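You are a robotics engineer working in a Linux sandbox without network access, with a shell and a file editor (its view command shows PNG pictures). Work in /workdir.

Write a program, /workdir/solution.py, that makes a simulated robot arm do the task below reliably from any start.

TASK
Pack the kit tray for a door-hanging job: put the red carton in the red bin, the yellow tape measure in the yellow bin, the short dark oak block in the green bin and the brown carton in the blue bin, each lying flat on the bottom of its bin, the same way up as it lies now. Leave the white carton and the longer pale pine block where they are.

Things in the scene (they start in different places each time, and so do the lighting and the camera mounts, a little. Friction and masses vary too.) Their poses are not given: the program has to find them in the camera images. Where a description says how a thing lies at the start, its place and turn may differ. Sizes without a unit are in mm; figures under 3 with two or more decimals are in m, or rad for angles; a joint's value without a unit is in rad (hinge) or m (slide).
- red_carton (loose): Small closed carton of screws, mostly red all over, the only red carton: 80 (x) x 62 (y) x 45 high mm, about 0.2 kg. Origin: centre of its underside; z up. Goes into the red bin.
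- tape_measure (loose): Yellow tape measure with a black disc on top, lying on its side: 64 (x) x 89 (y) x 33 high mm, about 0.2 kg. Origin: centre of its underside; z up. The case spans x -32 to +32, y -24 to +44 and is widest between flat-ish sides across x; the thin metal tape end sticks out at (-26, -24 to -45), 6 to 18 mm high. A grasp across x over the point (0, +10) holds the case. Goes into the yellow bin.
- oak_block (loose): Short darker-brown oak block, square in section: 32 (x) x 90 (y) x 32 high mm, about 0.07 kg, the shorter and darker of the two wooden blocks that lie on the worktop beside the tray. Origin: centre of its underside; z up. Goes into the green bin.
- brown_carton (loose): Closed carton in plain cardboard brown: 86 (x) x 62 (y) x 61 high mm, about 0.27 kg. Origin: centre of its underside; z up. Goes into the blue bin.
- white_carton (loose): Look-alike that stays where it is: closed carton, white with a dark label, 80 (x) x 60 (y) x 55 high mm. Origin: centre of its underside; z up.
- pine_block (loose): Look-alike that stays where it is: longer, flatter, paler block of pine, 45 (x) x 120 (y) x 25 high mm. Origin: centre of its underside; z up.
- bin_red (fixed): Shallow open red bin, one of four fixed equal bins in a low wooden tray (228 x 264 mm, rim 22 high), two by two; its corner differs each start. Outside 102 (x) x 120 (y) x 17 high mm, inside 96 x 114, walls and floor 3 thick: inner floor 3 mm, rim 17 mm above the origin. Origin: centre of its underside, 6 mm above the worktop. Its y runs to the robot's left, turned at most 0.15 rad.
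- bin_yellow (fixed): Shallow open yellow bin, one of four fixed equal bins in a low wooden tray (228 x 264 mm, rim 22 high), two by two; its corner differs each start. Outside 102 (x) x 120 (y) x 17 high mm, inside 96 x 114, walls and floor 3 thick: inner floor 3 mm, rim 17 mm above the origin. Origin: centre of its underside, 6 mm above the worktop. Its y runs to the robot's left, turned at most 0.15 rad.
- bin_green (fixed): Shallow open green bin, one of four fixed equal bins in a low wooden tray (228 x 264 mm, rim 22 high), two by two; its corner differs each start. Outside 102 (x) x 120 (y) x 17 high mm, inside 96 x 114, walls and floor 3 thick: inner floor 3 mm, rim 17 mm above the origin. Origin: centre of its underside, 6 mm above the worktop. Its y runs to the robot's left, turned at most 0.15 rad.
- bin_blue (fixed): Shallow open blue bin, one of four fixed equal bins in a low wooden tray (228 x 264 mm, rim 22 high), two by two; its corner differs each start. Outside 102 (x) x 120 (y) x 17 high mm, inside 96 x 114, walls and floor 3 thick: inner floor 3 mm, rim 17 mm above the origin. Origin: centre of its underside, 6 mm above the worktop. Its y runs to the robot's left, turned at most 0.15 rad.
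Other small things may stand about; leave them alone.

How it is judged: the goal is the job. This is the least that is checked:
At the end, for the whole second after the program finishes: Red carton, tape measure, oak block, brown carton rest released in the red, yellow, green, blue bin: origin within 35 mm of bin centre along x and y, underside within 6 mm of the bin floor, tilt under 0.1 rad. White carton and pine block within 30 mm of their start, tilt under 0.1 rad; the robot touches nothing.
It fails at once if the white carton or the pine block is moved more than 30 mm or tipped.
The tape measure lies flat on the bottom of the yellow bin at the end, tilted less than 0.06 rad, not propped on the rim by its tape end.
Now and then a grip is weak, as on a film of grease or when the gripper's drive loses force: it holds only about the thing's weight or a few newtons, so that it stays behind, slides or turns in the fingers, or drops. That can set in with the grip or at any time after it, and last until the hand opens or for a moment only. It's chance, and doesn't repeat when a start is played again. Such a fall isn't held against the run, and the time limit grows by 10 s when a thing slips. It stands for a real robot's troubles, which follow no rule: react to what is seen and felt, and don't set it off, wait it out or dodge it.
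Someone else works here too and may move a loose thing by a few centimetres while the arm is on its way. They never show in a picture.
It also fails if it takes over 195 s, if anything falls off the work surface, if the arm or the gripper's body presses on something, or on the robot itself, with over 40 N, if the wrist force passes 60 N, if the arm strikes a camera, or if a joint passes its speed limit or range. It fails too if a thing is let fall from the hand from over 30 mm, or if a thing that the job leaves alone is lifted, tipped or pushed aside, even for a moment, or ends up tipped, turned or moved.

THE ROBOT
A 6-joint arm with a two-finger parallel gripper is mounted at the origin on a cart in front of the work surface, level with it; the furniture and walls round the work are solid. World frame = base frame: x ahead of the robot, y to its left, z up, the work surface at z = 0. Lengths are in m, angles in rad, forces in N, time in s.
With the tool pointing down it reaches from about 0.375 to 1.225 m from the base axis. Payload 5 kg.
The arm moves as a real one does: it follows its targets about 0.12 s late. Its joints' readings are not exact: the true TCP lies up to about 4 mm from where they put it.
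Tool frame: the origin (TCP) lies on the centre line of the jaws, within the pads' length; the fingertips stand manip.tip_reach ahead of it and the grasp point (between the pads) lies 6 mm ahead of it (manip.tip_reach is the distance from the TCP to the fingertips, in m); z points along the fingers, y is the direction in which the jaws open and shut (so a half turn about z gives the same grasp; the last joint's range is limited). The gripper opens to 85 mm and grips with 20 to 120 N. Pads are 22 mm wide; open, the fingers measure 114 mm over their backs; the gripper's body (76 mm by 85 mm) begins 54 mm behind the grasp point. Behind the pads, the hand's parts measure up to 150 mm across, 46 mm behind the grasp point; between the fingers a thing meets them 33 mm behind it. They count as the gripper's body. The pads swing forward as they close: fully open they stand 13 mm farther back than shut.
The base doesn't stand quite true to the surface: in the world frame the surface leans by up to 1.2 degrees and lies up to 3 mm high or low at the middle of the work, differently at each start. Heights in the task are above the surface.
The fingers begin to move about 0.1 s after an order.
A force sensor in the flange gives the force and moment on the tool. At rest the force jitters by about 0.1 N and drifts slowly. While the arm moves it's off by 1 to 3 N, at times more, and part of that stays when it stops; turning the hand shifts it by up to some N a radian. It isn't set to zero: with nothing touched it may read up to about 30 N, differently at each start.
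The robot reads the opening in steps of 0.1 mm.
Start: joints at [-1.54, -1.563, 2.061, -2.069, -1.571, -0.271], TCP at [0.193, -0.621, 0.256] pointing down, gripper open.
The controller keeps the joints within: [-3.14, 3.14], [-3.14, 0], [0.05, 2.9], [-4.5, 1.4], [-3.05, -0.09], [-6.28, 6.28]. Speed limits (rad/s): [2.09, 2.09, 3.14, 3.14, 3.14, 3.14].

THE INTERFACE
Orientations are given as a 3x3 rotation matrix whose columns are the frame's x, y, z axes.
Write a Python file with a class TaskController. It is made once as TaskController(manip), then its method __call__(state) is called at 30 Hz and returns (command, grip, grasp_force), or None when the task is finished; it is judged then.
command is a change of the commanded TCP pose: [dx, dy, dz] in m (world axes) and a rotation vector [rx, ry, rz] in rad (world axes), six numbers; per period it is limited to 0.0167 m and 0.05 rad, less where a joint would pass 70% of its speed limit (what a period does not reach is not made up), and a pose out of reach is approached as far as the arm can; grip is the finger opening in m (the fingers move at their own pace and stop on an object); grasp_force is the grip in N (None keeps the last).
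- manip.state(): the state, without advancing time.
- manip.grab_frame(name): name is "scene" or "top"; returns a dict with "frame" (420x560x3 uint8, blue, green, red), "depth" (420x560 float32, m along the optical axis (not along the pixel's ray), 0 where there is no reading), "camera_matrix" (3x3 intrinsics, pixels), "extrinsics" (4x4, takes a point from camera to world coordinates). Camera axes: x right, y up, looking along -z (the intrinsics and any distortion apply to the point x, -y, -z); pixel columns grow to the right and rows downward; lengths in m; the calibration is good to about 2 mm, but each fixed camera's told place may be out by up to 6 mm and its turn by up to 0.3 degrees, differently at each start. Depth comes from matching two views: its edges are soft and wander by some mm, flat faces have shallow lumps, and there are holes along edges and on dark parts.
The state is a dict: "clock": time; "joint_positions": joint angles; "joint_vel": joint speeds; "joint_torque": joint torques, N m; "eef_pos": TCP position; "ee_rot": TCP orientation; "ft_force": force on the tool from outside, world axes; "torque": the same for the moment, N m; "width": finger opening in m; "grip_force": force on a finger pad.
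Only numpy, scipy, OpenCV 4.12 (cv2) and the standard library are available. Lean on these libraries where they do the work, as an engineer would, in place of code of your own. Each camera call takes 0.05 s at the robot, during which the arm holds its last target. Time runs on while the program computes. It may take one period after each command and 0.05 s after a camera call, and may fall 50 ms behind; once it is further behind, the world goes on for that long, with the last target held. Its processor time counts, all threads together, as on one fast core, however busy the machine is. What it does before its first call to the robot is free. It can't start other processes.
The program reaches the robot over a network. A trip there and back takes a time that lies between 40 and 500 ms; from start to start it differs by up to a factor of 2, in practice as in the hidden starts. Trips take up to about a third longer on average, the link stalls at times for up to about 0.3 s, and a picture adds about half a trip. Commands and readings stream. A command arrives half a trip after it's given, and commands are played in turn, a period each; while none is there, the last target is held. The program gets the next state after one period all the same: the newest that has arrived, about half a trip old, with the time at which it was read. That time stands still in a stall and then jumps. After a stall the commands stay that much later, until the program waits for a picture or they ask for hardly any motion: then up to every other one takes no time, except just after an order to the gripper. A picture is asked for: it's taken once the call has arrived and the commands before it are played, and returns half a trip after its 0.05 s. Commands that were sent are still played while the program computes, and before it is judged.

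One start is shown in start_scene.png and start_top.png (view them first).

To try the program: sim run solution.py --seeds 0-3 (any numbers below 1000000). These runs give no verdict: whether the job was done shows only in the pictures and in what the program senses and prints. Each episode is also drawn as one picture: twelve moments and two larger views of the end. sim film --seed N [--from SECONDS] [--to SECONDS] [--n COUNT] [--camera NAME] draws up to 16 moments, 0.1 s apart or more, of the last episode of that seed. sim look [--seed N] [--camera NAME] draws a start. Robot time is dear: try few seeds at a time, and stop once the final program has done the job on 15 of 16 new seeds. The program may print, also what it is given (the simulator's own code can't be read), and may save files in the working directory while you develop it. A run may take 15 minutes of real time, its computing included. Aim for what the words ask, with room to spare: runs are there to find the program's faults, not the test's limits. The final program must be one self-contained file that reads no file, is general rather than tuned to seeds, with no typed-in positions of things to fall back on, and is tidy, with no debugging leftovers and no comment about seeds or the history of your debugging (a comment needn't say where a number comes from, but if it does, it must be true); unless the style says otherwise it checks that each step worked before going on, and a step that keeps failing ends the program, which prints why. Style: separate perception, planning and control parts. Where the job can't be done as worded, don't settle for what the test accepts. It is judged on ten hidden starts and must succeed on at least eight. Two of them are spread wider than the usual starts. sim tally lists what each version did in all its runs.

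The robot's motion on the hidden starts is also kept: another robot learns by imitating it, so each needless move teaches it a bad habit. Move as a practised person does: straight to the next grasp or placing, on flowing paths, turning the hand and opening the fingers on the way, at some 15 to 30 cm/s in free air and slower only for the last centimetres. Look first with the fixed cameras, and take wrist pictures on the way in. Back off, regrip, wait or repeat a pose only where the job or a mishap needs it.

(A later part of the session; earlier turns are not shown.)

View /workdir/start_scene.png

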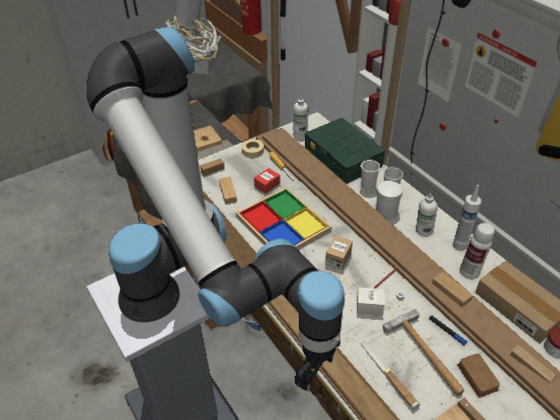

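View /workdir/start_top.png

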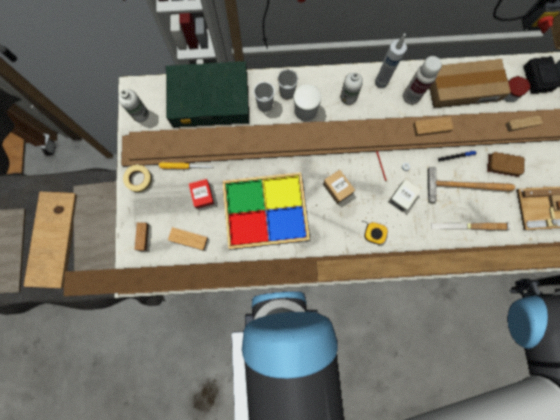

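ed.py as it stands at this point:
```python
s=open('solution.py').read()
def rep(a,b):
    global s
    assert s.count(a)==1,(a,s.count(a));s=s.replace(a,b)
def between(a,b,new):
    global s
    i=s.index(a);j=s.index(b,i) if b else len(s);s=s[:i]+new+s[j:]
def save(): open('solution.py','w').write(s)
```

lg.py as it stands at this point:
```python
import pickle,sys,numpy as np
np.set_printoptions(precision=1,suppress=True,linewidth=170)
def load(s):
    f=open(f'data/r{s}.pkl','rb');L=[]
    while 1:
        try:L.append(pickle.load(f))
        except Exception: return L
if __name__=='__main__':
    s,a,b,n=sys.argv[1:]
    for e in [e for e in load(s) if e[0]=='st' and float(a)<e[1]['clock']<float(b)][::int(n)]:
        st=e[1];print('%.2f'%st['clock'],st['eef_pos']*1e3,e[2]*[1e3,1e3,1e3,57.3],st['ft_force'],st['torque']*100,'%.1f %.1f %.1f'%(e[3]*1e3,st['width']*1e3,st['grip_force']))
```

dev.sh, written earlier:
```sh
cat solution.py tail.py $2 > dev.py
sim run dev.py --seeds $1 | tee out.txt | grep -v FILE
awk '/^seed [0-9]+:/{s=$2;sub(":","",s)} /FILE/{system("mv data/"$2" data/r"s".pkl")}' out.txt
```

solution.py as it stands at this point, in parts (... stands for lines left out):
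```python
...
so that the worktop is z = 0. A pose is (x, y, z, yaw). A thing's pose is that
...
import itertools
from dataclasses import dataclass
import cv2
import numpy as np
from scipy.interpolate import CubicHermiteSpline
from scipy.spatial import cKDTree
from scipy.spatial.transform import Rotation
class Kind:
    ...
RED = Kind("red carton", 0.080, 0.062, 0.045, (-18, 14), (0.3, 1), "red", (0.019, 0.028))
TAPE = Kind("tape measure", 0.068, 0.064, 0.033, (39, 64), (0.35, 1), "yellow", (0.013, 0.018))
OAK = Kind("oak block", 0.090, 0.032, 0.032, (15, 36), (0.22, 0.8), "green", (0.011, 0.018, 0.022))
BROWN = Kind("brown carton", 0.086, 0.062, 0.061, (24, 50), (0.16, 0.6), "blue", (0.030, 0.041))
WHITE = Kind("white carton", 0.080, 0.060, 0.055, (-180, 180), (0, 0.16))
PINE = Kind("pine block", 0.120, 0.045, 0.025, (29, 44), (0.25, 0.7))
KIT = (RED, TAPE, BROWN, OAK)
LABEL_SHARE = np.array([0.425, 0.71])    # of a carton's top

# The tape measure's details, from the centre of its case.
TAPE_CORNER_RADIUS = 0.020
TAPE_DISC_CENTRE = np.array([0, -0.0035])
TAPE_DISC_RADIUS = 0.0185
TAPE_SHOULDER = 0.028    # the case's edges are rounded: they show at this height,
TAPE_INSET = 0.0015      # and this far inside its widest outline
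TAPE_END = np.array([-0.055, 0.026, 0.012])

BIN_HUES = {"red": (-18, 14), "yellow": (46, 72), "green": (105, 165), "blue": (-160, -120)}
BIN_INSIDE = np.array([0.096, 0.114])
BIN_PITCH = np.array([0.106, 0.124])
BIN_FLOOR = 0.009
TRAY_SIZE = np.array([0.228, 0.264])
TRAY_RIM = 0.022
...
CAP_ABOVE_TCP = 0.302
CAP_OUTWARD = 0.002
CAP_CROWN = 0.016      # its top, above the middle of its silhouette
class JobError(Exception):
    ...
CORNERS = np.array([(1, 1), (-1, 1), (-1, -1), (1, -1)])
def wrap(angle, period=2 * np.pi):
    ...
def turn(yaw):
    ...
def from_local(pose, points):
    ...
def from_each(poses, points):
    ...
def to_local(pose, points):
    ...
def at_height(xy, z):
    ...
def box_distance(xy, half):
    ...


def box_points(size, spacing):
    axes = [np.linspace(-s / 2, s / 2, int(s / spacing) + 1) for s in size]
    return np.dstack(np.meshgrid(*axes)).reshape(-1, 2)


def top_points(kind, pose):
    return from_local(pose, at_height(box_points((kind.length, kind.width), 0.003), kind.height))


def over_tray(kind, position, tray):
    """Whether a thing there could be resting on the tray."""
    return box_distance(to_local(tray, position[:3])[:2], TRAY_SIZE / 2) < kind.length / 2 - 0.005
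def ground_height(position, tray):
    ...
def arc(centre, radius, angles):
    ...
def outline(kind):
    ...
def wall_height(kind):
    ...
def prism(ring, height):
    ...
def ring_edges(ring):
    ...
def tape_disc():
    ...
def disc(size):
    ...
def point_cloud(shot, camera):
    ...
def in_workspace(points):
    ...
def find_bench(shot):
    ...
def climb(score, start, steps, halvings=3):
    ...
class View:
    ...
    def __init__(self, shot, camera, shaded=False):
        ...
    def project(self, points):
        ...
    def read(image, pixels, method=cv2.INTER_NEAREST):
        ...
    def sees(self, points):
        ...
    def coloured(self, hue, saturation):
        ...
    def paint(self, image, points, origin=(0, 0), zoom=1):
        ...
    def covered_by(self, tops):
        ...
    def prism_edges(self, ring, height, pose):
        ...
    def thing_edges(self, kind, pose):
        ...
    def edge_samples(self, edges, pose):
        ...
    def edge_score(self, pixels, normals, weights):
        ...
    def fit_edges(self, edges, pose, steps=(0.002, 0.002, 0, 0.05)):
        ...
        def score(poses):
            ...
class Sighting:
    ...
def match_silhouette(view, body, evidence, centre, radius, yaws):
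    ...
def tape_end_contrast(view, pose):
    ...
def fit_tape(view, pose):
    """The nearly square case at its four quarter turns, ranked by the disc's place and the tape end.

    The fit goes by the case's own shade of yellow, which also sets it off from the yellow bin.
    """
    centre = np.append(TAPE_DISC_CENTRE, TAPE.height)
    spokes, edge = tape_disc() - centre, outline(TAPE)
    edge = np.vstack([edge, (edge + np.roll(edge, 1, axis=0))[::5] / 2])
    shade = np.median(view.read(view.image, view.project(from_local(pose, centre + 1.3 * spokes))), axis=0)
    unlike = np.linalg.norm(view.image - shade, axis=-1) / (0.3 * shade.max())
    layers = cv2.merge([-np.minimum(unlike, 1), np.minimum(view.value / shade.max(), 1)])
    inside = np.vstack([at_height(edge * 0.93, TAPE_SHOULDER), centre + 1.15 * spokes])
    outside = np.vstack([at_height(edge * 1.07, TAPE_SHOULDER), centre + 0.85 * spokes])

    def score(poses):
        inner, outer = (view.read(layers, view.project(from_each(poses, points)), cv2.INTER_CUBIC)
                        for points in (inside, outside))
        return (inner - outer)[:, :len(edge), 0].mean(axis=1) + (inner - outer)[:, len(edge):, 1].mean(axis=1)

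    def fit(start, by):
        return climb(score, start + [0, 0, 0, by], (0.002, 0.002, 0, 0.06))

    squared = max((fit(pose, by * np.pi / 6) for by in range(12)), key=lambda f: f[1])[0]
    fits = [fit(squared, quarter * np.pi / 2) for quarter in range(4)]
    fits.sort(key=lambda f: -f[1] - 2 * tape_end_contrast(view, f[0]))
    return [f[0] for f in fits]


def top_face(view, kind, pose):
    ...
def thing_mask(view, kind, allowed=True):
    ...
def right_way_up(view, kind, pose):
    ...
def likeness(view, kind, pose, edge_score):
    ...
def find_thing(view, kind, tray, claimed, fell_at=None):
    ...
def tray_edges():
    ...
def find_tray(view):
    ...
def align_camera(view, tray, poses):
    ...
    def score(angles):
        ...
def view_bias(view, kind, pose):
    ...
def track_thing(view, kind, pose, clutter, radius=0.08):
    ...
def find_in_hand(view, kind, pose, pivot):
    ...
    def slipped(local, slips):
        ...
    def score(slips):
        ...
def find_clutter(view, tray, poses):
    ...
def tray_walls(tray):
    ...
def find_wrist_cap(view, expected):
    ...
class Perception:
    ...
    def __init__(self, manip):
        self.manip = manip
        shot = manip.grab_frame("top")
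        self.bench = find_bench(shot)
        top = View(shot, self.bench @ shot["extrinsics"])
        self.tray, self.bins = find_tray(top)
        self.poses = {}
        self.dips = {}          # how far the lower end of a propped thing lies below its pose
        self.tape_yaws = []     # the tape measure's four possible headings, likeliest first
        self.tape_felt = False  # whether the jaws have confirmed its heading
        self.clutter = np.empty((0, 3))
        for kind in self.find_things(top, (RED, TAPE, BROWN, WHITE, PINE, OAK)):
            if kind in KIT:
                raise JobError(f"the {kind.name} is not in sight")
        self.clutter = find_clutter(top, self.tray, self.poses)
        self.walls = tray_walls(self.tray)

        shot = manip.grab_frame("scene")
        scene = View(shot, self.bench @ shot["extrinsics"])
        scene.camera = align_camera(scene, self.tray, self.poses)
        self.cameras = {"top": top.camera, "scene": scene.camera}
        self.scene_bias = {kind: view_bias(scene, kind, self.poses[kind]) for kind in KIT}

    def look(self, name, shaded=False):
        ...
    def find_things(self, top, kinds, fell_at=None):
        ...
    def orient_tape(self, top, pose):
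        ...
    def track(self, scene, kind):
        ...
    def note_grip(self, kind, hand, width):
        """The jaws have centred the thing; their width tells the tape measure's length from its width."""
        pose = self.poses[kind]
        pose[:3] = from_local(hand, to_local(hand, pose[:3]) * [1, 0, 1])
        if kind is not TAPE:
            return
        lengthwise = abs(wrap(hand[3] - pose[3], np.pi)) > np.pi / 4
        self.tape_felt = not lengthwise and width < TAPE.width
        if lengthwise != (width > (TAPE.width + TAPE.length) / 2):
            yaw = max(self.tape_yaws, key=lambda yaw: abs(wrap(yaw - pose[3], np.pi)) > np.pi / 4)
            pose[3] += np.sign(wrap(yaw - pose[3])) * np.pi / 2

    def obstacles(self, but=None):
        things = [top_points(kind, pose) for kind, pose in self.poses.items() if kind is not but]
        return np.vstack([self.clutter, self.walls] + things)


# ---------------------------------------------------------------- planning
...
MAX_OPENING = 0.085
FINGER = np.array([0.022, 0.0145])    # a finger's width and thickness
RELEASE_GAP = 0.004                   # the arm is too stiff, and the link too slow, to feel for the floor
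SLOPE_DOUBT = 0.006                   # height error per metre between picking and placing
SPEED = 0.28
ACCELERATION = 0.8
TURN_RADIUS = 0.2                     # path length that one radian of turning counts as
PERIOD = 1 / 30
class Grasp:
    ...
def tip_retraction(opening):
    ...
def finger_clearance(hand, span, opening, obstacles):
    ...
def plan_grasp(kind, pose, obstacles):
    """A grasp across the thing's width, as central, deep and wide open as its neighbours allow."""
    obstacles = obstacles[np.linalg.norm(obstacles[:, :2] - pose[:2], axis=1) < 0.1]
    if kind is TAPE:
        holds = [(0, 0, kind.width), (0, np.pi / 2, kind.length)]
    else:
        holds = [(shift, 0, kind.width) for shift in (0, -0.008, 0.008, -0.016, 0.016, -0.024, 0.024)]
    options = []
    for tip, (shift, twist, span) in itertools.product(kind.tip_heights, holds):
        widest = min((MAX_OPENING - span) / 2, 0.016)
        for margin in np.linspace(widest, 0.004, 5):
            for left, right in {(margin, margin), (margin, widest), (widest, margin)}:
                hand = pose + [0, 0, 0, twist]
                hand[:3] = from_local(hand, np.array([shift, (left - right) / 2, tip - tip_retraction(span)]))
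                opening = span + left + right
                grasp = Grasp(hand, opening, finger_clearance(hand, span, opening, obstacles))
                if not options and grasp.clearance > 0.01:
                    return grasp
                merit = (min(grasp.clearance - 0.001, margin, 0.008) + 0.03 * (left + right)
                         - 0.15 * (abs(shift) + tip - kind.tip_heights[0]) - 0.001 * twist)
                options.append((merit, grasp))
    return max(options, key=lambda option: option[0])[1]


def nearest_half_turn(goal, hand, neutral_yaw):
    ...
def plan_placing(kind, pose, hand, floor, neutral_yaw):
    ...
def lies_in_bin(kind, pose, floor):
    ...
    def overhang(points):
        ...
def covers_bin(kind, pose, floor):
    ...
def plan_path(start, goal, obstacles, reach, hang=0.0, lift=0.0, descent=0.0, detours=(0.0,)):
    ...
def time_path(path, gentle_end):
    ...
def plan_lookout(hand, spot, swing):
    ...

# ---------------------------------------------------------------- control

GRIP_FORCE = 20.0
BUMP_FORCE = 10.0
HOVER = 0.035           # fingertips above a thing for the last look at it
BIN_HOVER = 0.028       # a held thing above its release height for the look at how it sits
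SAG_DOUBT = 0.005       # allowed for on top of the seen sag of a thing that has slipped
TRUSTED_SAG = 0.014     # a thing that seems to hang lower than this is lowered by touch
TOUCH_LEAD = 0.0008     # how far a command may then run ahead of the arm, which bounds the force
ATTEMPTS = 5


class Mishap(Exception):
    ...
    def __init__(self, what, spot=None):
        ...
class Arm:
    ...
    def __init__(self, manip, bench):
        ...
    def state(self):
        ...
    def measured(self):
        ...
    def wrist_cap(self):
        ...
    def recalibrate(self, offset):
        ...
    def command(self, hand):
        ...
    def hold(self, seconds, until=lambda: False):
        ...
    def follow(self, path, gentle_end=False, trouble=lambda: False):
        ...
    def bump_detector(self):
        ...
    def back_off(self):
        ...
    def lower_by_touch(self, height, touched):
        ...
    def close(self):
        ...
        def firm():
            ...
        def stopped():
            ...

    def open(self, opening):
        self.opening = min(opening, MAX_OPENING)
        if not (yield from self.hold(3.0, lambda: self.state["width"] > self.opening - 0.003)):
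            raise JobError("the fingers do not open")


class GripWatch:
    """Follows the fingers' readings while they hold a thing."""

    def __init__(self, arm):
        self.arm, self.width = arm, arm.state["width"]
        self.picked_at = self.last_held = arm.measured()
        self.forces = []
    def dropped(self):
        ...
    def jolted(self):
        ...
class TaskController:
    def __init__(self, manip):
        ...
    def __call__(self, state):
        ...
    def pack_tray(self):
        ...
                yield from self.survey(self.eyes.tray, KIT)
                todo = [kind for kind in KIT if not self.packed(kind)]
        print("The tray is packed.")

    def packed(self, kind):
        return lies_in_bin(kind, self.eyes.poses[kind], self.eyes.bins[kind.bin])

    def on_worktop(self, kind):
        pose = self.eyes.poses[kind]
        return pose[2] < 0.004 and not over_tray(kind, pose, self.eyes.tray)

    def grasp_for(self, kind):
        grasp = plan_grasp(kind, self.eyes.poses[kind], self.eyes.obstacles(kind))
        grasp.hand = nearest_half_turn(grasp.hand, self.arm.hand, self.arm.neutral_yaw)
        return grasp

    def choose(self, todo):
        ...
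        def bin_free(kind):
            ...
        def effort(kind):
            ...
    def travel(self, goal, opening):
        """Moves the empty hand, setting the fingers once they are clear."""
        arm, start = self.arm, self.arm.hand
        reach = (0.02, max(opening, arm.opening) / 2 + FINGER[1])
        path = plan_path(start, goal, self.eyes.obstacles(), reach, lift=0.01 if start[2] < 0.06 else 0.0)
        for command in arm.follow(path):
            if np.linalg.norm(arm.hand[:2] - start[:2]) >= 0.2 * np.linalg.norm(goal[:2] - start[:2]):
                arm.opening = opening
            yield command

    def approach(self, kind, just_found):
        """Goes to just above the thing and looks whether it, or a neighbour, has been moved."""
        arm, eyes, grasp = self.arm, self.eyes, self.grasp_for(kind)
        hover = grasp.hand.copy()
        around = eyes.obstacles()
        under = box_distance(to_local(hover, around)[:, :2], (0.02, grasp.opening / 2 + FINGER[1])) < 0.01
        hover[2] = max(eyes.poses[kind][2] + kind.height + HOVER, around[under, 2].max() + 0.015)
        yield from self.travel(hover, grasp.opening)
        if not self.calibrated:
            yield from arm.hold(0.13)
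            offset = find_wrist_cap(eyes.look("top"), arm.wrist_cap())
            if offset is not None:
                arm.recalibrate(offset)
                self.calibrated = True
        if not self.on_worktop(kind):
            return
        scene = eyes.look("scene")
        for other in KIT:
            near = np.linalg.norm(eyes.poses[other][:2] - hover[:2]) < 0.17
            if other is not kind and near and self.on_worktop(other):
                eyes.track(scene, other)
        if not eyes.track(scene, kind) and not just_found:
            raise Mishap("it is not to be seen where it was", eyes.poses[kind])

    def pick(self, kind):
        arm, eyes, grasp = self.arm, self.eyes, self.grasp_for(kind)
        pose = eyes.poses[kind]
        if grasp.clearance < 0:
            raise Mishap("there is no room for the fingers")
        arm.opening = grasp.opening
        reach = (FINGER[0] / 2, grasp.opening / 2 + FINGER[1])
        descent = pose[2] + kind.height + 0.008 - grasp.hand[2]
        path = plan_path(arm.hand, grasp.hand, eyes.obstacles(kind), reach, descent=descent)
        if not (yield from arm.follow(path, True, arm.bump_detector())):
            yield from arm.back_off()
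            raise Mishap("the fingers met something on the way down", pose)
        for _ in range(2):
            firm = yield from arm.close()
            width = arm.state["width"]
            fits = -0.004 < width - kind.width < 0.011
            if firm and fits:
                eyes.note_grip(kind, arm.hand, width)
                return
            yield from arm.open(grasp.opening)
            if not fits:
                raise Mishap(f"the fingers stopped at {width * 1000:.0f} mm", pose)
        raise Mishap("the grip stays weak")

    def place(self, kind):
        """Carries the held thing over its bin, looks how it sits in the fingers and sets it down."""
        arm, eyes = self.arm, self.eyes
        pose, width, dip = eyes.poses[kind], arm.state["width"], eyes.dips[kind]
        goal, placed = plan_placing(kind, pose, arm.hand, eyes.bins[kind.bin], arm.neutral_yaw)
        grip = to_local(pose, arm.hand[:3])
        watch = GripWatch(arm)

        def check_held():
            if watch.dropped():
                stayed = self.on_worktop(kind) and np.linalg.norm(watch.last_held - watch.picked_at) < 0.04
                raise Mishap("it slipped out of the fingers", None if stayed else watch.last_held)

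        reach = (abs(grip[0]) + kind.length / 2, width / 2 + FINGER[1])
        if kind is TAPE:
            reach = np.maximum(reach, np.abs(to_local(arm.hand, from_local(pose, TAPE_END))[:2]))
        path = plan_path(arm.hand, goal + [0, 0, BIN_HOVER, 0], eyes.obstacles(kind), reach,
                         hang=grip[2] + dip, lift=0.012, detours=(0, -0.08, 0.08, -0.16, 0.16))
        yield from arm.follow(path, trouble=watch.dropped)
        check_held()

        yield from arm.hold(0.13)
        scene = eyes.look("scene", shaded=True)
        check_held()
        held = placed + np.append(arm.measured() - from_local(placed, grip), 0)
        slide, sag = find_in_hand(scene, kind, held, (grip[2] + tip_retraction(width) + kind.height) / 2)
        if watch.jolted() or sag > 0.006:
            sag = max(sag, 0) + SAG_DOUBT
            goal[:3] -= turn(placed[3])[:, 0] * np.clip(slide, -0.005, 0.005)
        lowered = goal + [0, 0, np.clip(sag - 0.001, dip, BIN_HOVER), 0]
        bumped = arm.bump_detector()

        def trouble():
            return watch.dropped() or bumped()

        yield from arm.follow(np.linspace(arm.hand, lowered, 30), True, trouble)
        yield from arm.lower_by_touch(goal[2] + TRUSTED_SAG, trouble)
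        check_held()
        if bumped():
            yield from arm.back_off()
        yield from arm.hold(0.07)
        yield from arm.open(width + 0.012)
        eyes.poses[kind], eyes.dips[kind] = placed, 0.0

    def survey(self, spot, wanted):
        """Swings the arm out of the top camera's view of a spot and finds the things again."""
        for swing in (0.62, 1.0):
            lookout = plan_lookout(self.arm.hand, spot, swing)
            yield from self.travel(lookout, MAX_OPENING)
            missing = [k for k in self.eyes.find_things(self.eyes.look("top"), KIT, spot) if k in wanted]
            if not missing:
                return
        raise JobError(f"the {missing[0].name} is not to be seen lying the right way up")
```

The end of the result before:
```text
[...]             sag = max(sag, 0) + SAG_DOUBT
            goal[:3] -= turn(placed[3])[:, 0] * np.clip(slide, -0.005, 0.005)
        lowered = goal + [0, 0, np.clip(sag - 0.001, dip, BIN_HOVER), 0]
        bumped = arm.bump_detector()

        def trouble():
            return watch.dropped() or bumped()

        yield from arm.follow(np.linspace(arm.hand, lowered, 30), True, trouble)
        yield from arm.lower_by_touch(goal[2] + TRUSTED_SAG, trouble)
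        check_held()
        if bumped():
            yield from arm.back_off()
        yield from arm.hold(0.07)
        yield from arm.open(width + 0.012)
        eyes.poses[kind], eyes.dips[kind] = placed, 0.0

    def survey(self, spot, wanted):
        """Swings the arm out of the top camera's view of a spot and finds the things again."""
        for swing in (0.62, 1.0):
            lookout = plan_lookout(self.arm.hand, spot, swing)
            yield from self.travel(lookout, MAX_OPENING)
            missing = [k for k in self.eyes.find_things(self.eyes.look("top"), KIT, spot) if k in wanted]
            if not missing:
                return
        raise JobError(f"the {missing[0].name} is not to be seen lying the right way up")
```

```bash
cd /workdir; python3 - <<'E'
from ed import *
rep('''def top_points(kind, pose):
    return from_local(pose, at_height(box_points((kind.length, kind.width), 0.003), kind.height))''','''def top_points(kind, pose, slack=0.0):
    size = (kind.length + 2 * slack, kind.width + 2 * slack)
    return from_local(pose, at_height(box_points(size, 0.003), kind.height))''')
between("    def obstacles(self","        return np.vstack([self.clutter",'''    def on_worktop(self, kind):
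        pose = self.poses[kind]
        return pose[2] < 0.004 and not over_tray(kind, pose, self.tray)

    def obstacles(self, but=None, slack=0.0):
        """Points on top of everything; things still to be packed, which may get moved, grow by `slack`."""
        things = [top_points(kind, pose, slack if kind in KIT and self.on_worktop(kind) else 0.0)
                  for kind, pose in self.poses.items() if kind is not but]
''')
rep('''    def on_worktop(self, kind):
        pose = self.eyes.poses[kind]
        return pose[2] < 0.004 and not over_tray(kind, pose, self.eyes.tray)

''','')
rep("if not self.on_worktop(kind):\n            return\n","if not eyes.on_worktop(kind):\n            return\n")
rep("near and self.on_worktop(other)","near and eyes.on_worktop(other)")
rep("stayed = self.on_worktop","stayed = eyes.on_worktop")
rep("eyes.obstacles(kind), reach,\n","eyes.obstacles(kind, 0.025), reach,\n")
save()
E
cat > fo.py <<'E'

_T3=TaskController
class TaskController(_T3):
    offs=[.004,.002,.001,.0005]
    def place(s,k):
        o=s.offs.pop(0);s.arm.opening=s.arm.state['width']-o
        yield from s.arm.hold(1.0)
        _p('ORDER',o,s.arm.state['width'],s.arm.state['grip_force']);s.arm.opening=0
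        yield from s.arm.hold(.7)
        return (yield from super().place(k))
E
sh dev.sh 24 fo.py
```

```text
seed 24: stopped at 43.08 s: the program stopped with an error, or used up its computing time (43.08 s, 0.89 s of it while the program computed)
  peaks (forces smoothed over 0.04 s; joint_speed as a share of its limit): {'wrist_N': 10.43, 'joint_speed': 0.45}; upsets: ['red_carton was moved 35 mm at 19.5 s']
  printed:
    Traceback (most recent call last):
      File "/workdir/dev.py", line 1153, in __call__
        r=super().__call__(st)
      File "/workdir/dev.py", line 970, in __call__
        return next(self.job, None)
      File "/workdir/dev.py", line 987, in pack_tray
        yield from self.place(kind)
      File "/workdir/dev.py", line 1185, in place
        o=s.offs.pop(0);s.arm.opening=s.arm.state['width']-o
    IndexError: pop from empty list
    4.5 cap [-6.5  9.7 -3.5]
    5.2 track oak block 0.72 [ 1.2 -1.   0.   1.1]
    5.2 track tape measure 0.85 [-0.8 -0.2  0.   1.8]
    7.8 ORDER 0.004 0.065526 23.78448173752986
    8.5 grip tape measure 65.7 20.7
    The tape measure: it slipped out of the fingers.
    9.4 packed tape measure False [ -30.4 -276.6   -9. ] -56
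    10.8 track oak block 0.72 [ 1.  -1.   0.   1.1]
    10.8 track tape measure 0.82 [ 1.2  0.8  0.  12.9]
    13.4 ORDER 0.002 0.066062 20.207575274835108
    14.1 grip tape measure 66.1 20.2
    16.8   inhand [6.2 4.3] 22.3
    20.9 track red carton 0.72 [-31.  -13.8   0.   -2.5]
    20.9 tight 0.00860955597384092 0.08125000000000002
    23.7 ORDER 0.001 0.061506000000000005 20.50957828760147
    24.4 grip red carton 61.5 20.5
    27.9   inhand [ 1.9 -1.3] 22.2
    31.5 track oak block 0.68 [ 1.7 -0.9  0.   1.8]
    34.1 ORDER 0.0005 0.031624 20.773690938949585
    34.8 grip oak block 31.6 20.8
    37.2   inhand [-0.2 -1.1] 20.5
    41.3 track brown carton 0.76 [ 0.5  1.   0.  -0. ]
seed 24 drawn, picture: /workdir/pics/film_49_24.png
1 run
```

```bash
cd /workdir; python3 lg.py 24 6.4 7.0 1; python3 lg.py 24 8.4 9.4 2;python3 lg.py 24 14.1 17 6; cat > t9.py <<'E'
from lg import *
from solution import *
class M:
    def __init__(s,l): s.it=iter(l)
    def grab_frame(s,n): return next(s.it)
pics=[e for e in load(24) if e[0]=='pic'];P=Perception(M([e[2] for e in pics]));p=P.poses[TAPE];r=[];print(p*[1e3,1e3,1e3,57.3],np.degrees(P.tape_yaws))
for i in 0,1,3,4,5,6:
    e=pics[i];v=View(e[2],P.cameras[e[1]]);im=cv2.resize(e[2]['frame'],None,fx=9,fy=9,interpolation=cv2.INTER_CUBIC)
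    if i<5:
      for a,b in ((v.project(from_local(p,np.array(v.thing_edges(TAPE,p)+[(TAPE_END,TAPE_END+[.003,0,0])])))+.5)*9-.5).round().astype(int): cv2.line(im,tuple(a),tuple(b),(255,0,255),1)
    if i==0: print(v.fit_edges(v.thing_edges(TAPE,p),p)[0][3]*57.3)
    r.append(cv2.getRectSubPix(im,(460,460),tuple(np.round(v.project((p if i<5 else P.bins['yellow'])[:3]+[0,0,.03])*9))))
cv2.imwrite('a.png',np.vstack([np.hstack(r[:3]),np.hstack(r[3:])]))
E
python3 t9.py
```

View /workdir/a.png

```text
6.42 [ 461.7 -269.8   33.8] [ 455.6 -259.4    6.   -55.5] [-3.  -4.4  6.3] [10.3 13.  12.9] 0.0 85.0 0.0
6.46 [ 461.7 -269.7   32.2] [ 455.6 -259.4    6.   -55.5] [-3.1 -3.9  5.9] [ 9.2 12.3 14.1] 0.0 85.0 0.0
6.49 [ 461.7 -269.7   30.9] [ 455.6 -259.4    6.   -55.5] [-3.2 -3.8  6.3] [ 9.3 13.  12.3] 0.0 85.0 0.0
6.56 [ 461.7 -269.7   29.1] [ 455.6 -259.4    6.   -55.5] [-2.7 -3.7  6. ] [11.5 13.2 13.2] 0.0 85.0 0.0
6.59 [ 461.7 -269.6   28.7] [ 455.6 -259.4    6.   -55.5] [-2.9 -3.8  5.9] [11.  13.  13.6] 0.0 85.0 0.0
6.62 [ 461.7 -269.6   28.4] [ 455.6 -259.4    6.   -55.5] [-2.7 -3.7  5.8] [ 9.4 12.8 12. ] 0.0 81.6 0.0
6.66 [ 461.7 -269.7   28.3] [ 455.6 -259.4    6.   -55.5] [-2.9 -3.9  6. ] [10.1 12.7 13.4] 0.0 77.3 0.0
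6.69 [ 461.8 -269.7   28.2] [ 455.6 -259.4    6.   -55.5] [-2.8 -3.7  6.3] [ 9.6 12.4 12.8] 0.0 72.8 0.0
6.73 [ 461.8 -269.7   28.2] [ 455.6 -259.4    6.   -55.5] [-3.4 -3.7  7.1] [31.   2.6 11.8] 0.0 67.0 0.9
6.77 [ 462.  -269.9   28.4] [ 455.6 -259.4    6.   -55.5] [-4.3 -2.3 18.4] [66.8 57.4 15.7] 0.0 65.8 19.5
6.79 [ 462.  -270.    28.5] [ 455.6 -259.4    6.   -55.5] [-4.6 -2.5 15. ] [58.4 54.1 14.9] 0.0 65.8 20.2
6.83 [ 462.  -270.    28.5] [ 455.6 -259.4    6.   -55.5] [-4.2 -2.8 14.5] [49.1 44.9 14.2] 61.8 65.8 20.1
6.85 [ 462.  -270.    28.5] [ 455.6 -259.4    6.   -55.5] [-4.  -2.7 14.7] [50.3 44.7 15.2] 61.8 65.8 20.2
6.88 [ 462.  -270.    28.5] [ 455.6 -259.4    6.   -55.5] [-4.  -2.9 14.5] [47.3 45.2 14.7] 61.8 65.8 20.2
6.91 [ 462.  -270.    28.5] [ 455.6 -259.4    6.   -55.5] [-4.  -2.6 14.5] [48.9 44.  14.6] 61.8 65.8 20.2
6.94 [ 462.  -270.    28.5] [ 455.6 -259.4    6.   -55.5] [-4.1 -2.8 14.6] [47.6 43.9 15.3] 61.8 65.8 20.2
6.99 [ 462.  -270.    28.5] [ 455.6 -259.4    6.   -55.5] [-4.2 -2.9 14.4] [47.1 43.4 14.2] 61.8 65.8 20.2
8.46 [ 462.  -270.    28.5] [ 455.6 -259.4    6.   -55.5] [-2.4 -4.4 10.1] [  2.7 -10.6  13.7] 0.0 65.7 20.7
8.51 [ 462.  -270.    28.5] [ 455.6 -259.4    6.5  -55.5] [-2.4 -4.4 10. ] [  2.1 -10.7  12.6] 0.0 65.7 20.7
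8.57 [ 462.  -270.    28.5] [ 455.6 -259.4   10.   -55.5] [-2.4 -4.4 10.1] [  2.7 -10.6  11.5] 0.0 65.7 20.7
8.66 [ 462.  -270.    28.5] [ 455.6 -259.4   17.1  -55.5] [-2.5 -4.3 10.1] [  3.4 -10.7  11.8] 0.0 65.7 20.7
8.73 [ 462.  -270.    28.4] [ 455.6 -259.4   27.7  -55.5] [-2.2 -4.5 10. ] [  3.4 -10.9  14.2] 0.0 65.7 20.7
8.80 [ 462.  -270.    28.4] [ 455.6 -259.4   40.8  -55.5] [-2.2 -4.4 10.1] [  3.  -10.5  12.3] 0.0 65.7 20.7
8.87 [ 462.  -270.    28.4] [ 455.7 -258.9   51.2  -55.6] [-2.2 -4.5 10.2] [  3.  -10.8  12.7] 0.0 65.7 20.7
8.93 [ 462.  -270.    28.4] [ 456.3 -253.2   60.   -56.3] [-2.2 -4.5 10.1] [  3.3 -10.4  12.4] 0.0 65.7 20.7
8.99 [ 462.  -270.    28.5] [ 457.6 -241.7   67.3  -57.8] [-2.1 -4.5  8.2] [  0.3 -11.   12.4] 0.0 65.7 20.4
9.06 [ 461.8 -269.8   29.2] [ 459.3 -226.2   72.3  -59.8] [-3.  -3.7  6.3] [12.8  4.4 13.5] 0.0 65.7 17.7
9.08 [ 461.7 -269.8   30. ] [ 461.2 -209.5   74.8  -62. ] [-3.  -3.7  5.8] [10.5 10.8 13.6] 0.0 65.7 14.8
9.18 [ 461.5 -269.8   37.5] [ 463.1 -192.6   75.2  -64.1] [-2.8 -3.6  5.7] [-2.4 21.  12.6] 0.0 64.5 11.7
9.24 [ 461.5 -270.    45.5] [ 464.9 -175.7   75.2  -66.3] [-1.9 -2.9  8. ] [18.4 -1.7  8.8] 0.0 62.3 18.0
9.33 [ 461.5 -270.3   61.1] [ 466.  -166.5   75.3  -67.5] [-2.3 -3.8  6. ] [ 4.3 11.5 12.3] 0.0 48.9 0.0
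9.39 [ 461.7 -269.3   70.4] [ 466.1 -165.6   75.3  -67.6] [-3.8 -5.3  6.8] [-9.4 13.5 14. ] 0.0 39.9 0.0
14.11 [ 462.  -270.    29.6] [ 455.6 -259.4    7.6  -55.5] [-4.4 -3.3 13.8] [40.9 43.9 14.8] 0.0 66.1 20.2
14.30 [ 462.  -270.    29.6] [ 455.6 -259.4   28.7  -55.5] [-4.3 -2.9 13.7] [39.3 42.4 15.5] 0.0 66.1 20.2
14.51 [ 462.  -270.    29.6] [ 456.2 -254.    60.3  -54.5] [-4.3 -2.8 13.9] [40.1 42.8 15. ] 0.0 66.1 20.2
14.66 [ 461.6 -269.6   31.7] [ 460.2 -215.    75.3  -46.9] [-3.  -3.5  2.9] [ 8.4 12.3 12.6] 0.0 65.9 22.3
14.87 [ 461.4 -270.1   57.6] [ 464.9 -169.    76.4  -38. ] [-2.7 -4.   4.4] [ 6.6 12.6 13.3] 0.0 65.9 22.4
15.11 [ 463.2 -253.6   89.3] [ 469.7 -123.    76.5  -29.1] [-2.3 -4.9  5.2] [-11.   14.6  12.7] 0.0 65.9 22.4
15.26 [ 466.3 -222.4   98.1] [474.4 -77.   76.6 -20.2] [-1.5 -5.2  5.5] [ 6.1 13.1 13.8] 0.0 65.9 22.4
15.51 [ 472.  -166.9  100.5] [479.1 -31.   76.7 -11.2] [-2.2 -3.9  4.6] [ 3.8 15.4 14.4] 0.0 65.9 22.3
15.66 [ 475.5 -132.5  101.2] [483.5  11.8  68.2  -2.9] [-1.5 -4.6  3.7] [ 3.1 16.9 15.7] 0.0 65.9 22.3
15.88 [480.8 -80.8 102.3] [485.2  27.6  51.6   0.1] [-1.9 -4.9  4.6] [ 1.  18.7 16.5] 0.0 65.9 22.3
16.07 [485.4 -36.8 102.6] [485.2  27.8  49.9   0.2] [-2.4 -6.2  5.7] [-0.5 19.2 17.2] 0.0 65.9 22.4
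16.98 [490.8  16.7  77.4] [485.2  27.8  38.    0.2] [-2.  -5.4  4.5] [-6.6 19.  16.9] 0.0 65.9 22.3
[ 455.6 -259.4    0.    34.5] [ 34.5 298.9 214.9 118.5]
32.319986072005335
```

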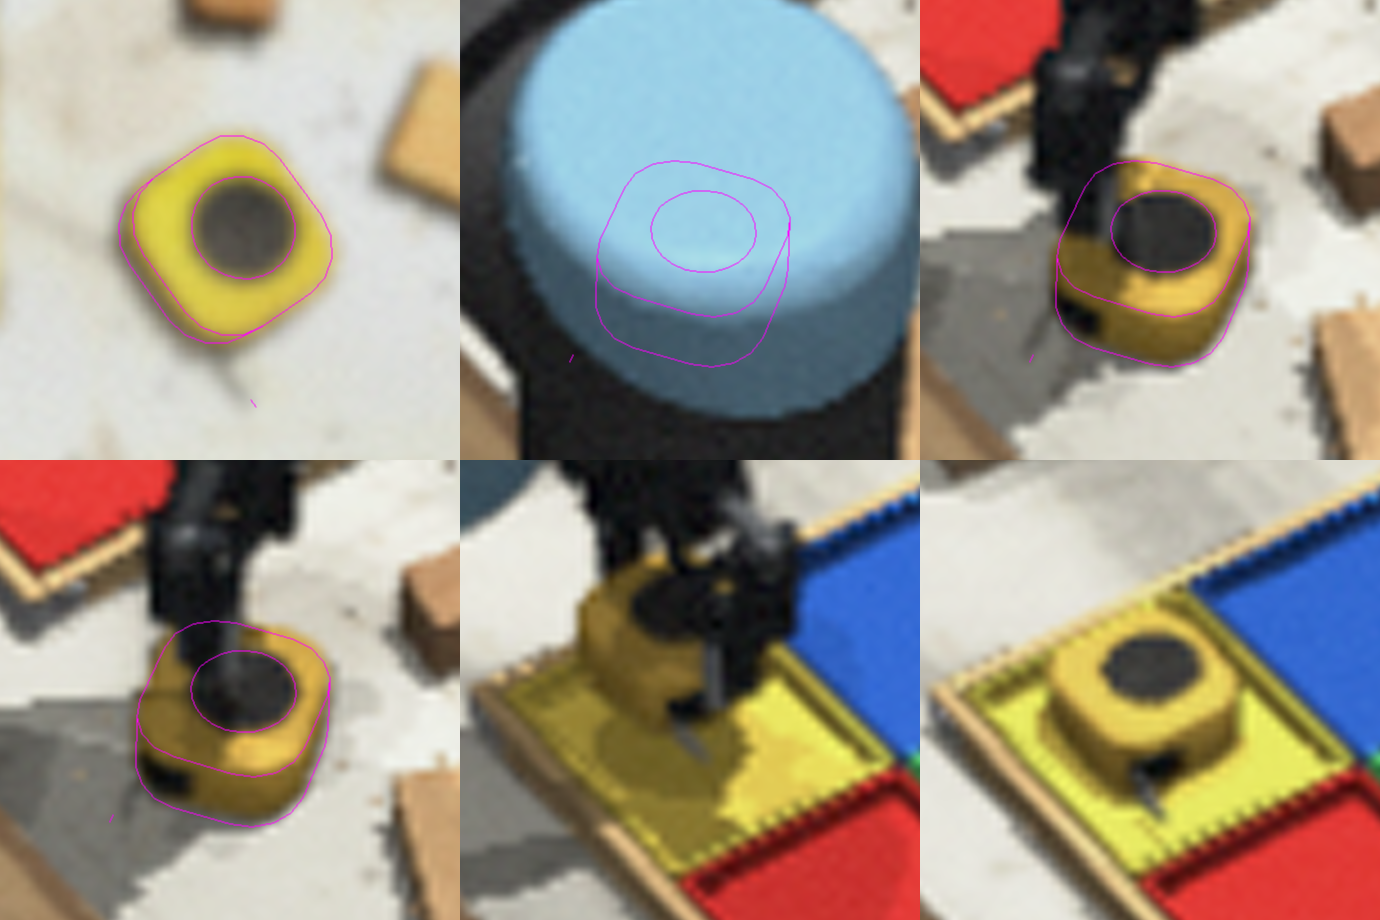

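```bash
cd /workdir; python3 - <<'E'
from ed import *
rep('''    fits.sort(key=lambda f: -f[1] - 2 * tape_end_contrast(view, f[0]))
    return [f[0] for f in fits]''','''    fits = sorted(((p, merit + 2 * tape_end_contrast(view, p)) for p, merit in fits), key=lambda f: -f[1])
    return [p for p, merit in fits if merit > fits[0][1] - 0.1]''')
rep('"""The nearly square case at its four quarter turns, ranked by the disc\'s place and the tape end.','"""The plausible quarter turns of the nearly square case, ranked by the disc and the tape end.')
rep("the tape measure's four possible headings","the tape measure's plausible headings")
between("        self.tape_felt = not lengthwise","    def on_worktop",'''        self.tape_felt = not lengthwise and width < TAPE_WIDEST_GRIP
        rivals = [yaw for yaw in self.tape_yaws if abs(wrap(yaw - pose[3], np.pi)) > np.pi / 4]
        if rivals and lengthwise != (width > TAPE_WIDEST_GRIP):
            pose[3] += np.sign(wrap(rivals[0] - pose[3])) * np.pi / 2

    def note_drop(self, kind):
        self.tape_felt &= kind is not TAPE

    def note_placing(self, kind, pose):
        self.poses[kind], self.dips[kind] = pose, 0.0

''')
rep("TAPE_END = np","TAPE_WIDEST_GRIP = 0.0647    # the jaws stop wider than this only along its length\nTAPE_END = np")
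rep("- 0.001 * twist","- 0.003 * twist")
rep("eyes.poses[kind], eyes.dips[kind] = placed, 0.0","eyes.note_placing(kind, placed)")
between("    def place(self","    def survey",'''    def place(self, kind):
        arm, eyes = self.arm, self.eyes
        goal, placed = plan_placing(kind, eyes.poses[kind], arm.hand, eyes.bins[kind.bin], arm.neutral_yaw)
        load = Load(arm, kind, eyes.poses[kind])
        yield from self.carry(load, goal + [0, 0, BIN_HOVER, 0])
        yield from self.set_down(load, goal, placed)
        eyes.note_placing(kind, placed)

    def check_held(self, load):
        if load.dropped():
            self.eyes.note_drop(load.kind)
            stayed = self.eyes.on_worktop(load.kind) and np.linalg.norm(load.last_held - load.picked_at) < 0.04
            raise Mishap("it slipped out of the fingers", None if stayed else load.last_held)

    def carry(self, load, goal):
        arm, eyes, kind = self.arm, self.eyes, load.kind
        reach = (abs(load.grip[0]) + kind.length / 2, load.width / 2 + FINGER[1])
        if kind is TAPE:
            reach = np.maximum(reach, np.abs(to_local(arm.hand, from_local(eyes.poses[kind], TAPE_END))[:2]))
        path = plan_path(arm.hand, goal, eyes.obstacles(kind, slack=0.025), reach, lift=0.012,
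                         hang=load.grip[2] + eyes.dips[kind], detours=(0, -0.08, 0.08, -0.16, 0.16))
        for command in arm.follow(path, trouble=load.dropped):
            if np.linalg.norm(arm.hand[:3] - goal[:3]) < 0.01:
                load.limit_closing()
            yield command
        self.check_held(load)

    def set_down(self, load, goal, placed):
        """Looks how the thing sits in the fingers, lowers it to just above the bin's floor and lets go."""
        arm, eyes, kind = self.arm, self.eyes, load.kind
        yield from arm.hold(0.13, load.dropped)
        scene = eyes.look("scene", shaded=True)
        yield from arm.hold(0.2, lambda: load.dropped() or arm.state["grip_force"] > 0.1)
        self.check_held(load)
        held = placed + np.append(arm.measured() - from_local(placed, load.grip), 0)
        pads = (load.grip[2] + tip_retraction(load.width) + kind.height) / 2
        slide, sag = find_in_hand(scene, kind, held, pads)
        if load.jolted() or sag > 0.006:
            sag = max(sag, 0) + SAG_DOUBT
            goal = goal - np.append(turn(placed[3])[:, 0] * np.clip(slide, -0.005, 0.005), 0)
        lowered = goal + [0, 0, np.clip(sag - 0.001, eyes.dips[kind], BIN_HOVER), 0]
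        bumped = arm.bump_detector()

        def trouble():
            return load.dropped() or bumped()

        yield from arm.follow(np.linspace(arm.hand, lowered, 30), True, trouble)
        yield from arm.lower_by_touch(goal[2] + TRUSTED_SAG, trouble)
        if bumped():
            yield from arm.back_off()
        self.check_held(load)
        yield from arm.hold(0.07)
        yield from arm.open(load.width + 0.012)

''')
between("class GripWatch","class TaskController",'''class Load:
    """The thing in the hand, as the fingers feel it."""

    def __init__(self, arm, kind, pose):
        self.arm, self.kind, self.width = arm, kind, arm.state["width"]
        self.grip = to_local(pose, arm.hand[:3])
        self.picked_at = self.last_held = arm.measured()
        self.last_felt = arm.state["clock"]
        self.forces = []

    def dropped(self):
        """Takes in the newest readings and tells whether the thing is gone."""
        state, tips = self.arm.state, self.arm.measured()
        if np.linalg.norm(tips - self.picked_at) > 0.005:
            self.forces.append(state["grip_force"])
        if state["grip_force"] > 0.1 and state["width"] > self.width - 0.02:
            self.last_held, self.last_felt = tips, state["clock"]
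            return False
        return state["width"] < self.width - 0.005 or state["clock"] - self.last_felt > 0.12

    def jolted(self):
        """The pad force stays steady in the air unless the thing shifts."""
        return bool(self.forces) and np.ptp(self.forces) > 1.0

    def limit_closing(self):
        """Keeps the full grip, but should the thing drop, the fingers will not shut and come down on it."""
        width = self.arm.state["width"]
        if self.arm.opening == 0 and self.kind.width - 0.003 < width < self.kind.width + 0.0005:
            self.arm.opening = width - 0.0008


''')
rep('''        arm, start = self.arm, self.arm.hand
        reach = (0.02''','''        arm, start = self.arm, self.arm.hand
        reach = (0.02''')
rep('''            self.eyes.note_drop(load.kind)
''','''            self.eyes.note_drop(load.kind)
            self.arm.opening = min(load.width + 0.012, MAX_OPENING)
''')
save()
E
sed -i 's/GripWatch/Load/g' tail.py; python3 -m pyflakes solution.py; awk 'length>118' solution.py; sh dev.sh 24-29 | grep -v -e track -e ' grip ' -e drawn
```

```text
seed 24: ran (40.48 s, 0.99 s of it while the program computed)
  peaks (forces smoothed over 0.04 s; joint_speed as a share of its limit): {'wrist_N': 7.95, 'joint_speed': 0.45}; upsets: ['red_carton was moved 35 mm at 12.2 s']
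  printed:
    4.7 cap [-6.7  9.5 -1.7]
    5.3 tight 0.007921810861104613 0.08012500000000002
    9.6   inhand [2.2 2.2] 22.0
    13.5 tight 0.00860955597384092 0.08125000000000002
    18.7   inhand [5.  5.5] 22.2
    26.4   inhand [ 1.2 -0.1] 20.9
    34.8   inhand [-0.8  0. ] 22.6
    39.0 packed red carton True [-1.4  4.1  0. ] 93
    39.0 packed tape measure True [-0.9  9.3  0. ] 90
    39.0 packed brown carton True [-0.2 -0.4  0. ] 90
    39.0 packed oak block True [-1.8  0.8  0. ] 88
    The tray is packed.
seed 25: ran (40.49 s, 1.12 s of it while the program computed)
  peaks (forces smoothed over 0.04 s; joint_speed as a share of its limit): {'wrist_N': 6.82, 'joint_speed': 0.39}
  printed:
    4.6 cap [-4.2  2.6 -1.3]
    10.2   inhand [1.9 2.6] 22.3
    19.4   inhand [ 4.6 -2.5] 20.3
    27.1   inhand [-2.9  3.7] 22.2
    34.9   inhand [ 2.4 -0.6] 22.7
    39.0 packed red carton True [ 1.4 -2.   0. ] 90
    39.0 packed tape measure True [ -1.4 -16.7   0. ] -90
    39.0 packed brown carton True [-3.2  5.4  0. ] 91
    39.0 packed oak block True [-4.   4.6  0. ] 94
    The tray is packed.
seed 26: ran (36.44 s, 1.01 s of it while the program computed)
  peaks (forces smoothed over 0.04 s; joint_speed as a share of its limit): {'wrist_N': 9.68, 'joint_speed': 0.47}
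  printed:
    3.7 cap [-9.5  5.8 -0.6]
    8.7   inhand [ 2.1 -3.7] 22.2
    16.1   inhand [-1.3 -3.8] 20.1
    23.9   inhand [-1.4  0.9] 22.4
    31.5   inhand [-2.3 -2.4] 22.6
    35.0 packed red carton True [ 0.5 -5.4  0. ] 89
    35.0 packed tape measure True [  3. -11.   0.] -90
    35.0 packed brown carton True [-1.7  3.8  0. ] 91
    35.0 packed oak block True [ 1.4 -1.1  0. ] 91
    The tray is packed.
seed 27: ran (43.57 s, 0.82 s of it while the program computed)
  peaks (forces smoothed over 0.04 s; joint_speed as a share of its limit): {'wrist_N': 7.77, 'joint_speed': 0.43}; upsets: ['red_carton was moved 32 mm at 3.2 s']
  printed:
    4.9 cap [2.3 1.8 2.2]
    11.4   inhand [-0.8  5.3] 22.2
    19.5   inhand [-0.5  0.7] 20.1
    28.5   inhand [-0.8  0. ] 22.2
    37.5   inhand [-0.2  0.1] 22.6
    42.0 packed red carton True [-5.5 -7.8  0. ] 91
    42.0 packed tape measure True [-0.6 10.7  0. ] 90
    42.0 packed brown carton True [-5.7  2.5  0. ] 90
    42.0 packed oak block True [2.3 0.3 0. ] 89
    The tray is packed.
seed 28: ran (41.84 s, 0.97 s of it while the program computed)
  peaks (forces smoothed over 0.04 s; joint_speed as a share of its limit): {'wrist_N': 10.08, 'joint_speed': 0.46}
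  printed:
    4.4 cap [-3.   9.8  2.8]
    10.2   inhand [-4.3 12.1] 20.2
    16.0 tight 0.007857838965192904 0.08175000000000002
    20.4   inhand [-1.6 -0.4] 22.4
    28.7   inhand [ 0.8 -1.3] 22.2
    36.0   inhand [ 0.2 -0.6] 22.6
    40.3 packed red carton True [-2.7  4.   0. ] 91
    40.3 packed tape measure True [ 0.5 -9.4  0. ] -90
    40.3 packed brown carton True [-2.3  2.8  0. ] 90
    40.3 packed oak block True [-0.7  4.1  0. ] 88
    The tray is packed.
seed 29: ran (38.9 s, 1.11 s of it while the program computed)
  peaks (forces smoothed over 0.04 s; joint_speed as a share of its limit): {'wrist_N': 8.24, 'joint_speed': 0.41}
  printed:
    4.2 cap [-1.1  3.7 -7. ]
    9.8   inhand [-3.9  7.7] 22.1
    17.6   inhand [3.4 1.1] 19.9
    25.9   inhand [-8.7  9.1] 22.0
    33.8   inhand [-4.7  5.6] 22.4
    37.4 packed red carton True [-9.1  1.3  0. ] 90
    37.4 packed tape measure True [-1.2 13.3  0. ] 90
    37.4 packed brown carton True [-3.6  1.8  0. ] 90
    37.4 packed oak block True [-3.   3.7  0. ] 89
    The tray is packed.
6 run
```

```bash
cd /workdir; python3 - <<'E'
from ed import *
rep("if load.jolted() or sag > 0.006:","if load.jolted() or sag > TRUSTED_SAG:")
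rep('''        lowered = goal + [0, 0, np.clip(sag - 0.001, eyes''','''        else:
            sag = min(sag, 0.002)
        lowered = goal + [0, 0, np.clip(sag, eyes''')
rep("SAG_DOUBT = 0.005","SAG_DOUBT = 0.004")
save()
E
printf '\nTRUSTED_SAG=-0.012\n' > tc.py; sh dev.sh 30 tc.py | grep -v -e track -e ' grip '; python3 - <<'E'
from lg import *
import cv2
L=[e[1] for e in load(28) if e[0]=='st'];P=np.array([s['eef_pos'] for s in L]);t=np.array([s['clock'] for s in L])
im=np.full((900,1400,3),255,'u1')
cv2.polylines(im,[np.c_[600-P[:,1]*1200,330-P[:,2]*1200].astype('i4')],0,(0,0,0))
cv2.polylines(im,[np.c_[600-P[:,1]*1200,1100-P[:,0]*1200].astype('i4')],0,(200,0,0))
tt=np.arange(0,t[-1],.1);v=np.linalg.norm(np.diff([np.interp(tt,t,c) for c in P.T]),axis=0)*10
cv2.polylines(im,[np.c_[tt[1:]*33,890-v*600].astype('i4')],0,(0,0,255));cv2.imwrite('a.png',im);print(v.max())
E
```

View /workdir/a.png

```text
seed 30: ran (71.18 s, 0.78 s of it while the program computed)
  peaks (forces smoothed over 0.04 s; joint_speed as a share of its limit): {'wrist_N': 25.29, 'joint_speed': 0.43}
  printed:
    4.5 cap [-5.1 -3.  -9. ]
    9.8   inhand [-1.2 -4.6] 22.4
    24.9   inhand [-5.4  2. ] 22.9
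    41.0   inhand [ 0.2 -2.6] 20.0
    58.2   inhand [ 0.4 -1.9] 22.5
    69.7 packed red carton True [-1.1 -0.4  1.1] 88
    69.7 packed tape measure True [ -1.7 -15.7   0.2] -96
    69.7 packed brown carton True [-0.8 -0.4  0. ] 90
    69.7 packed oak block True [ 0.2 -0.8  2.6] 90
    The tray is packed.
seed 30 drawn, picture: /workdir/pics/film_56_30.png
1 run
0.2766730354008529
```

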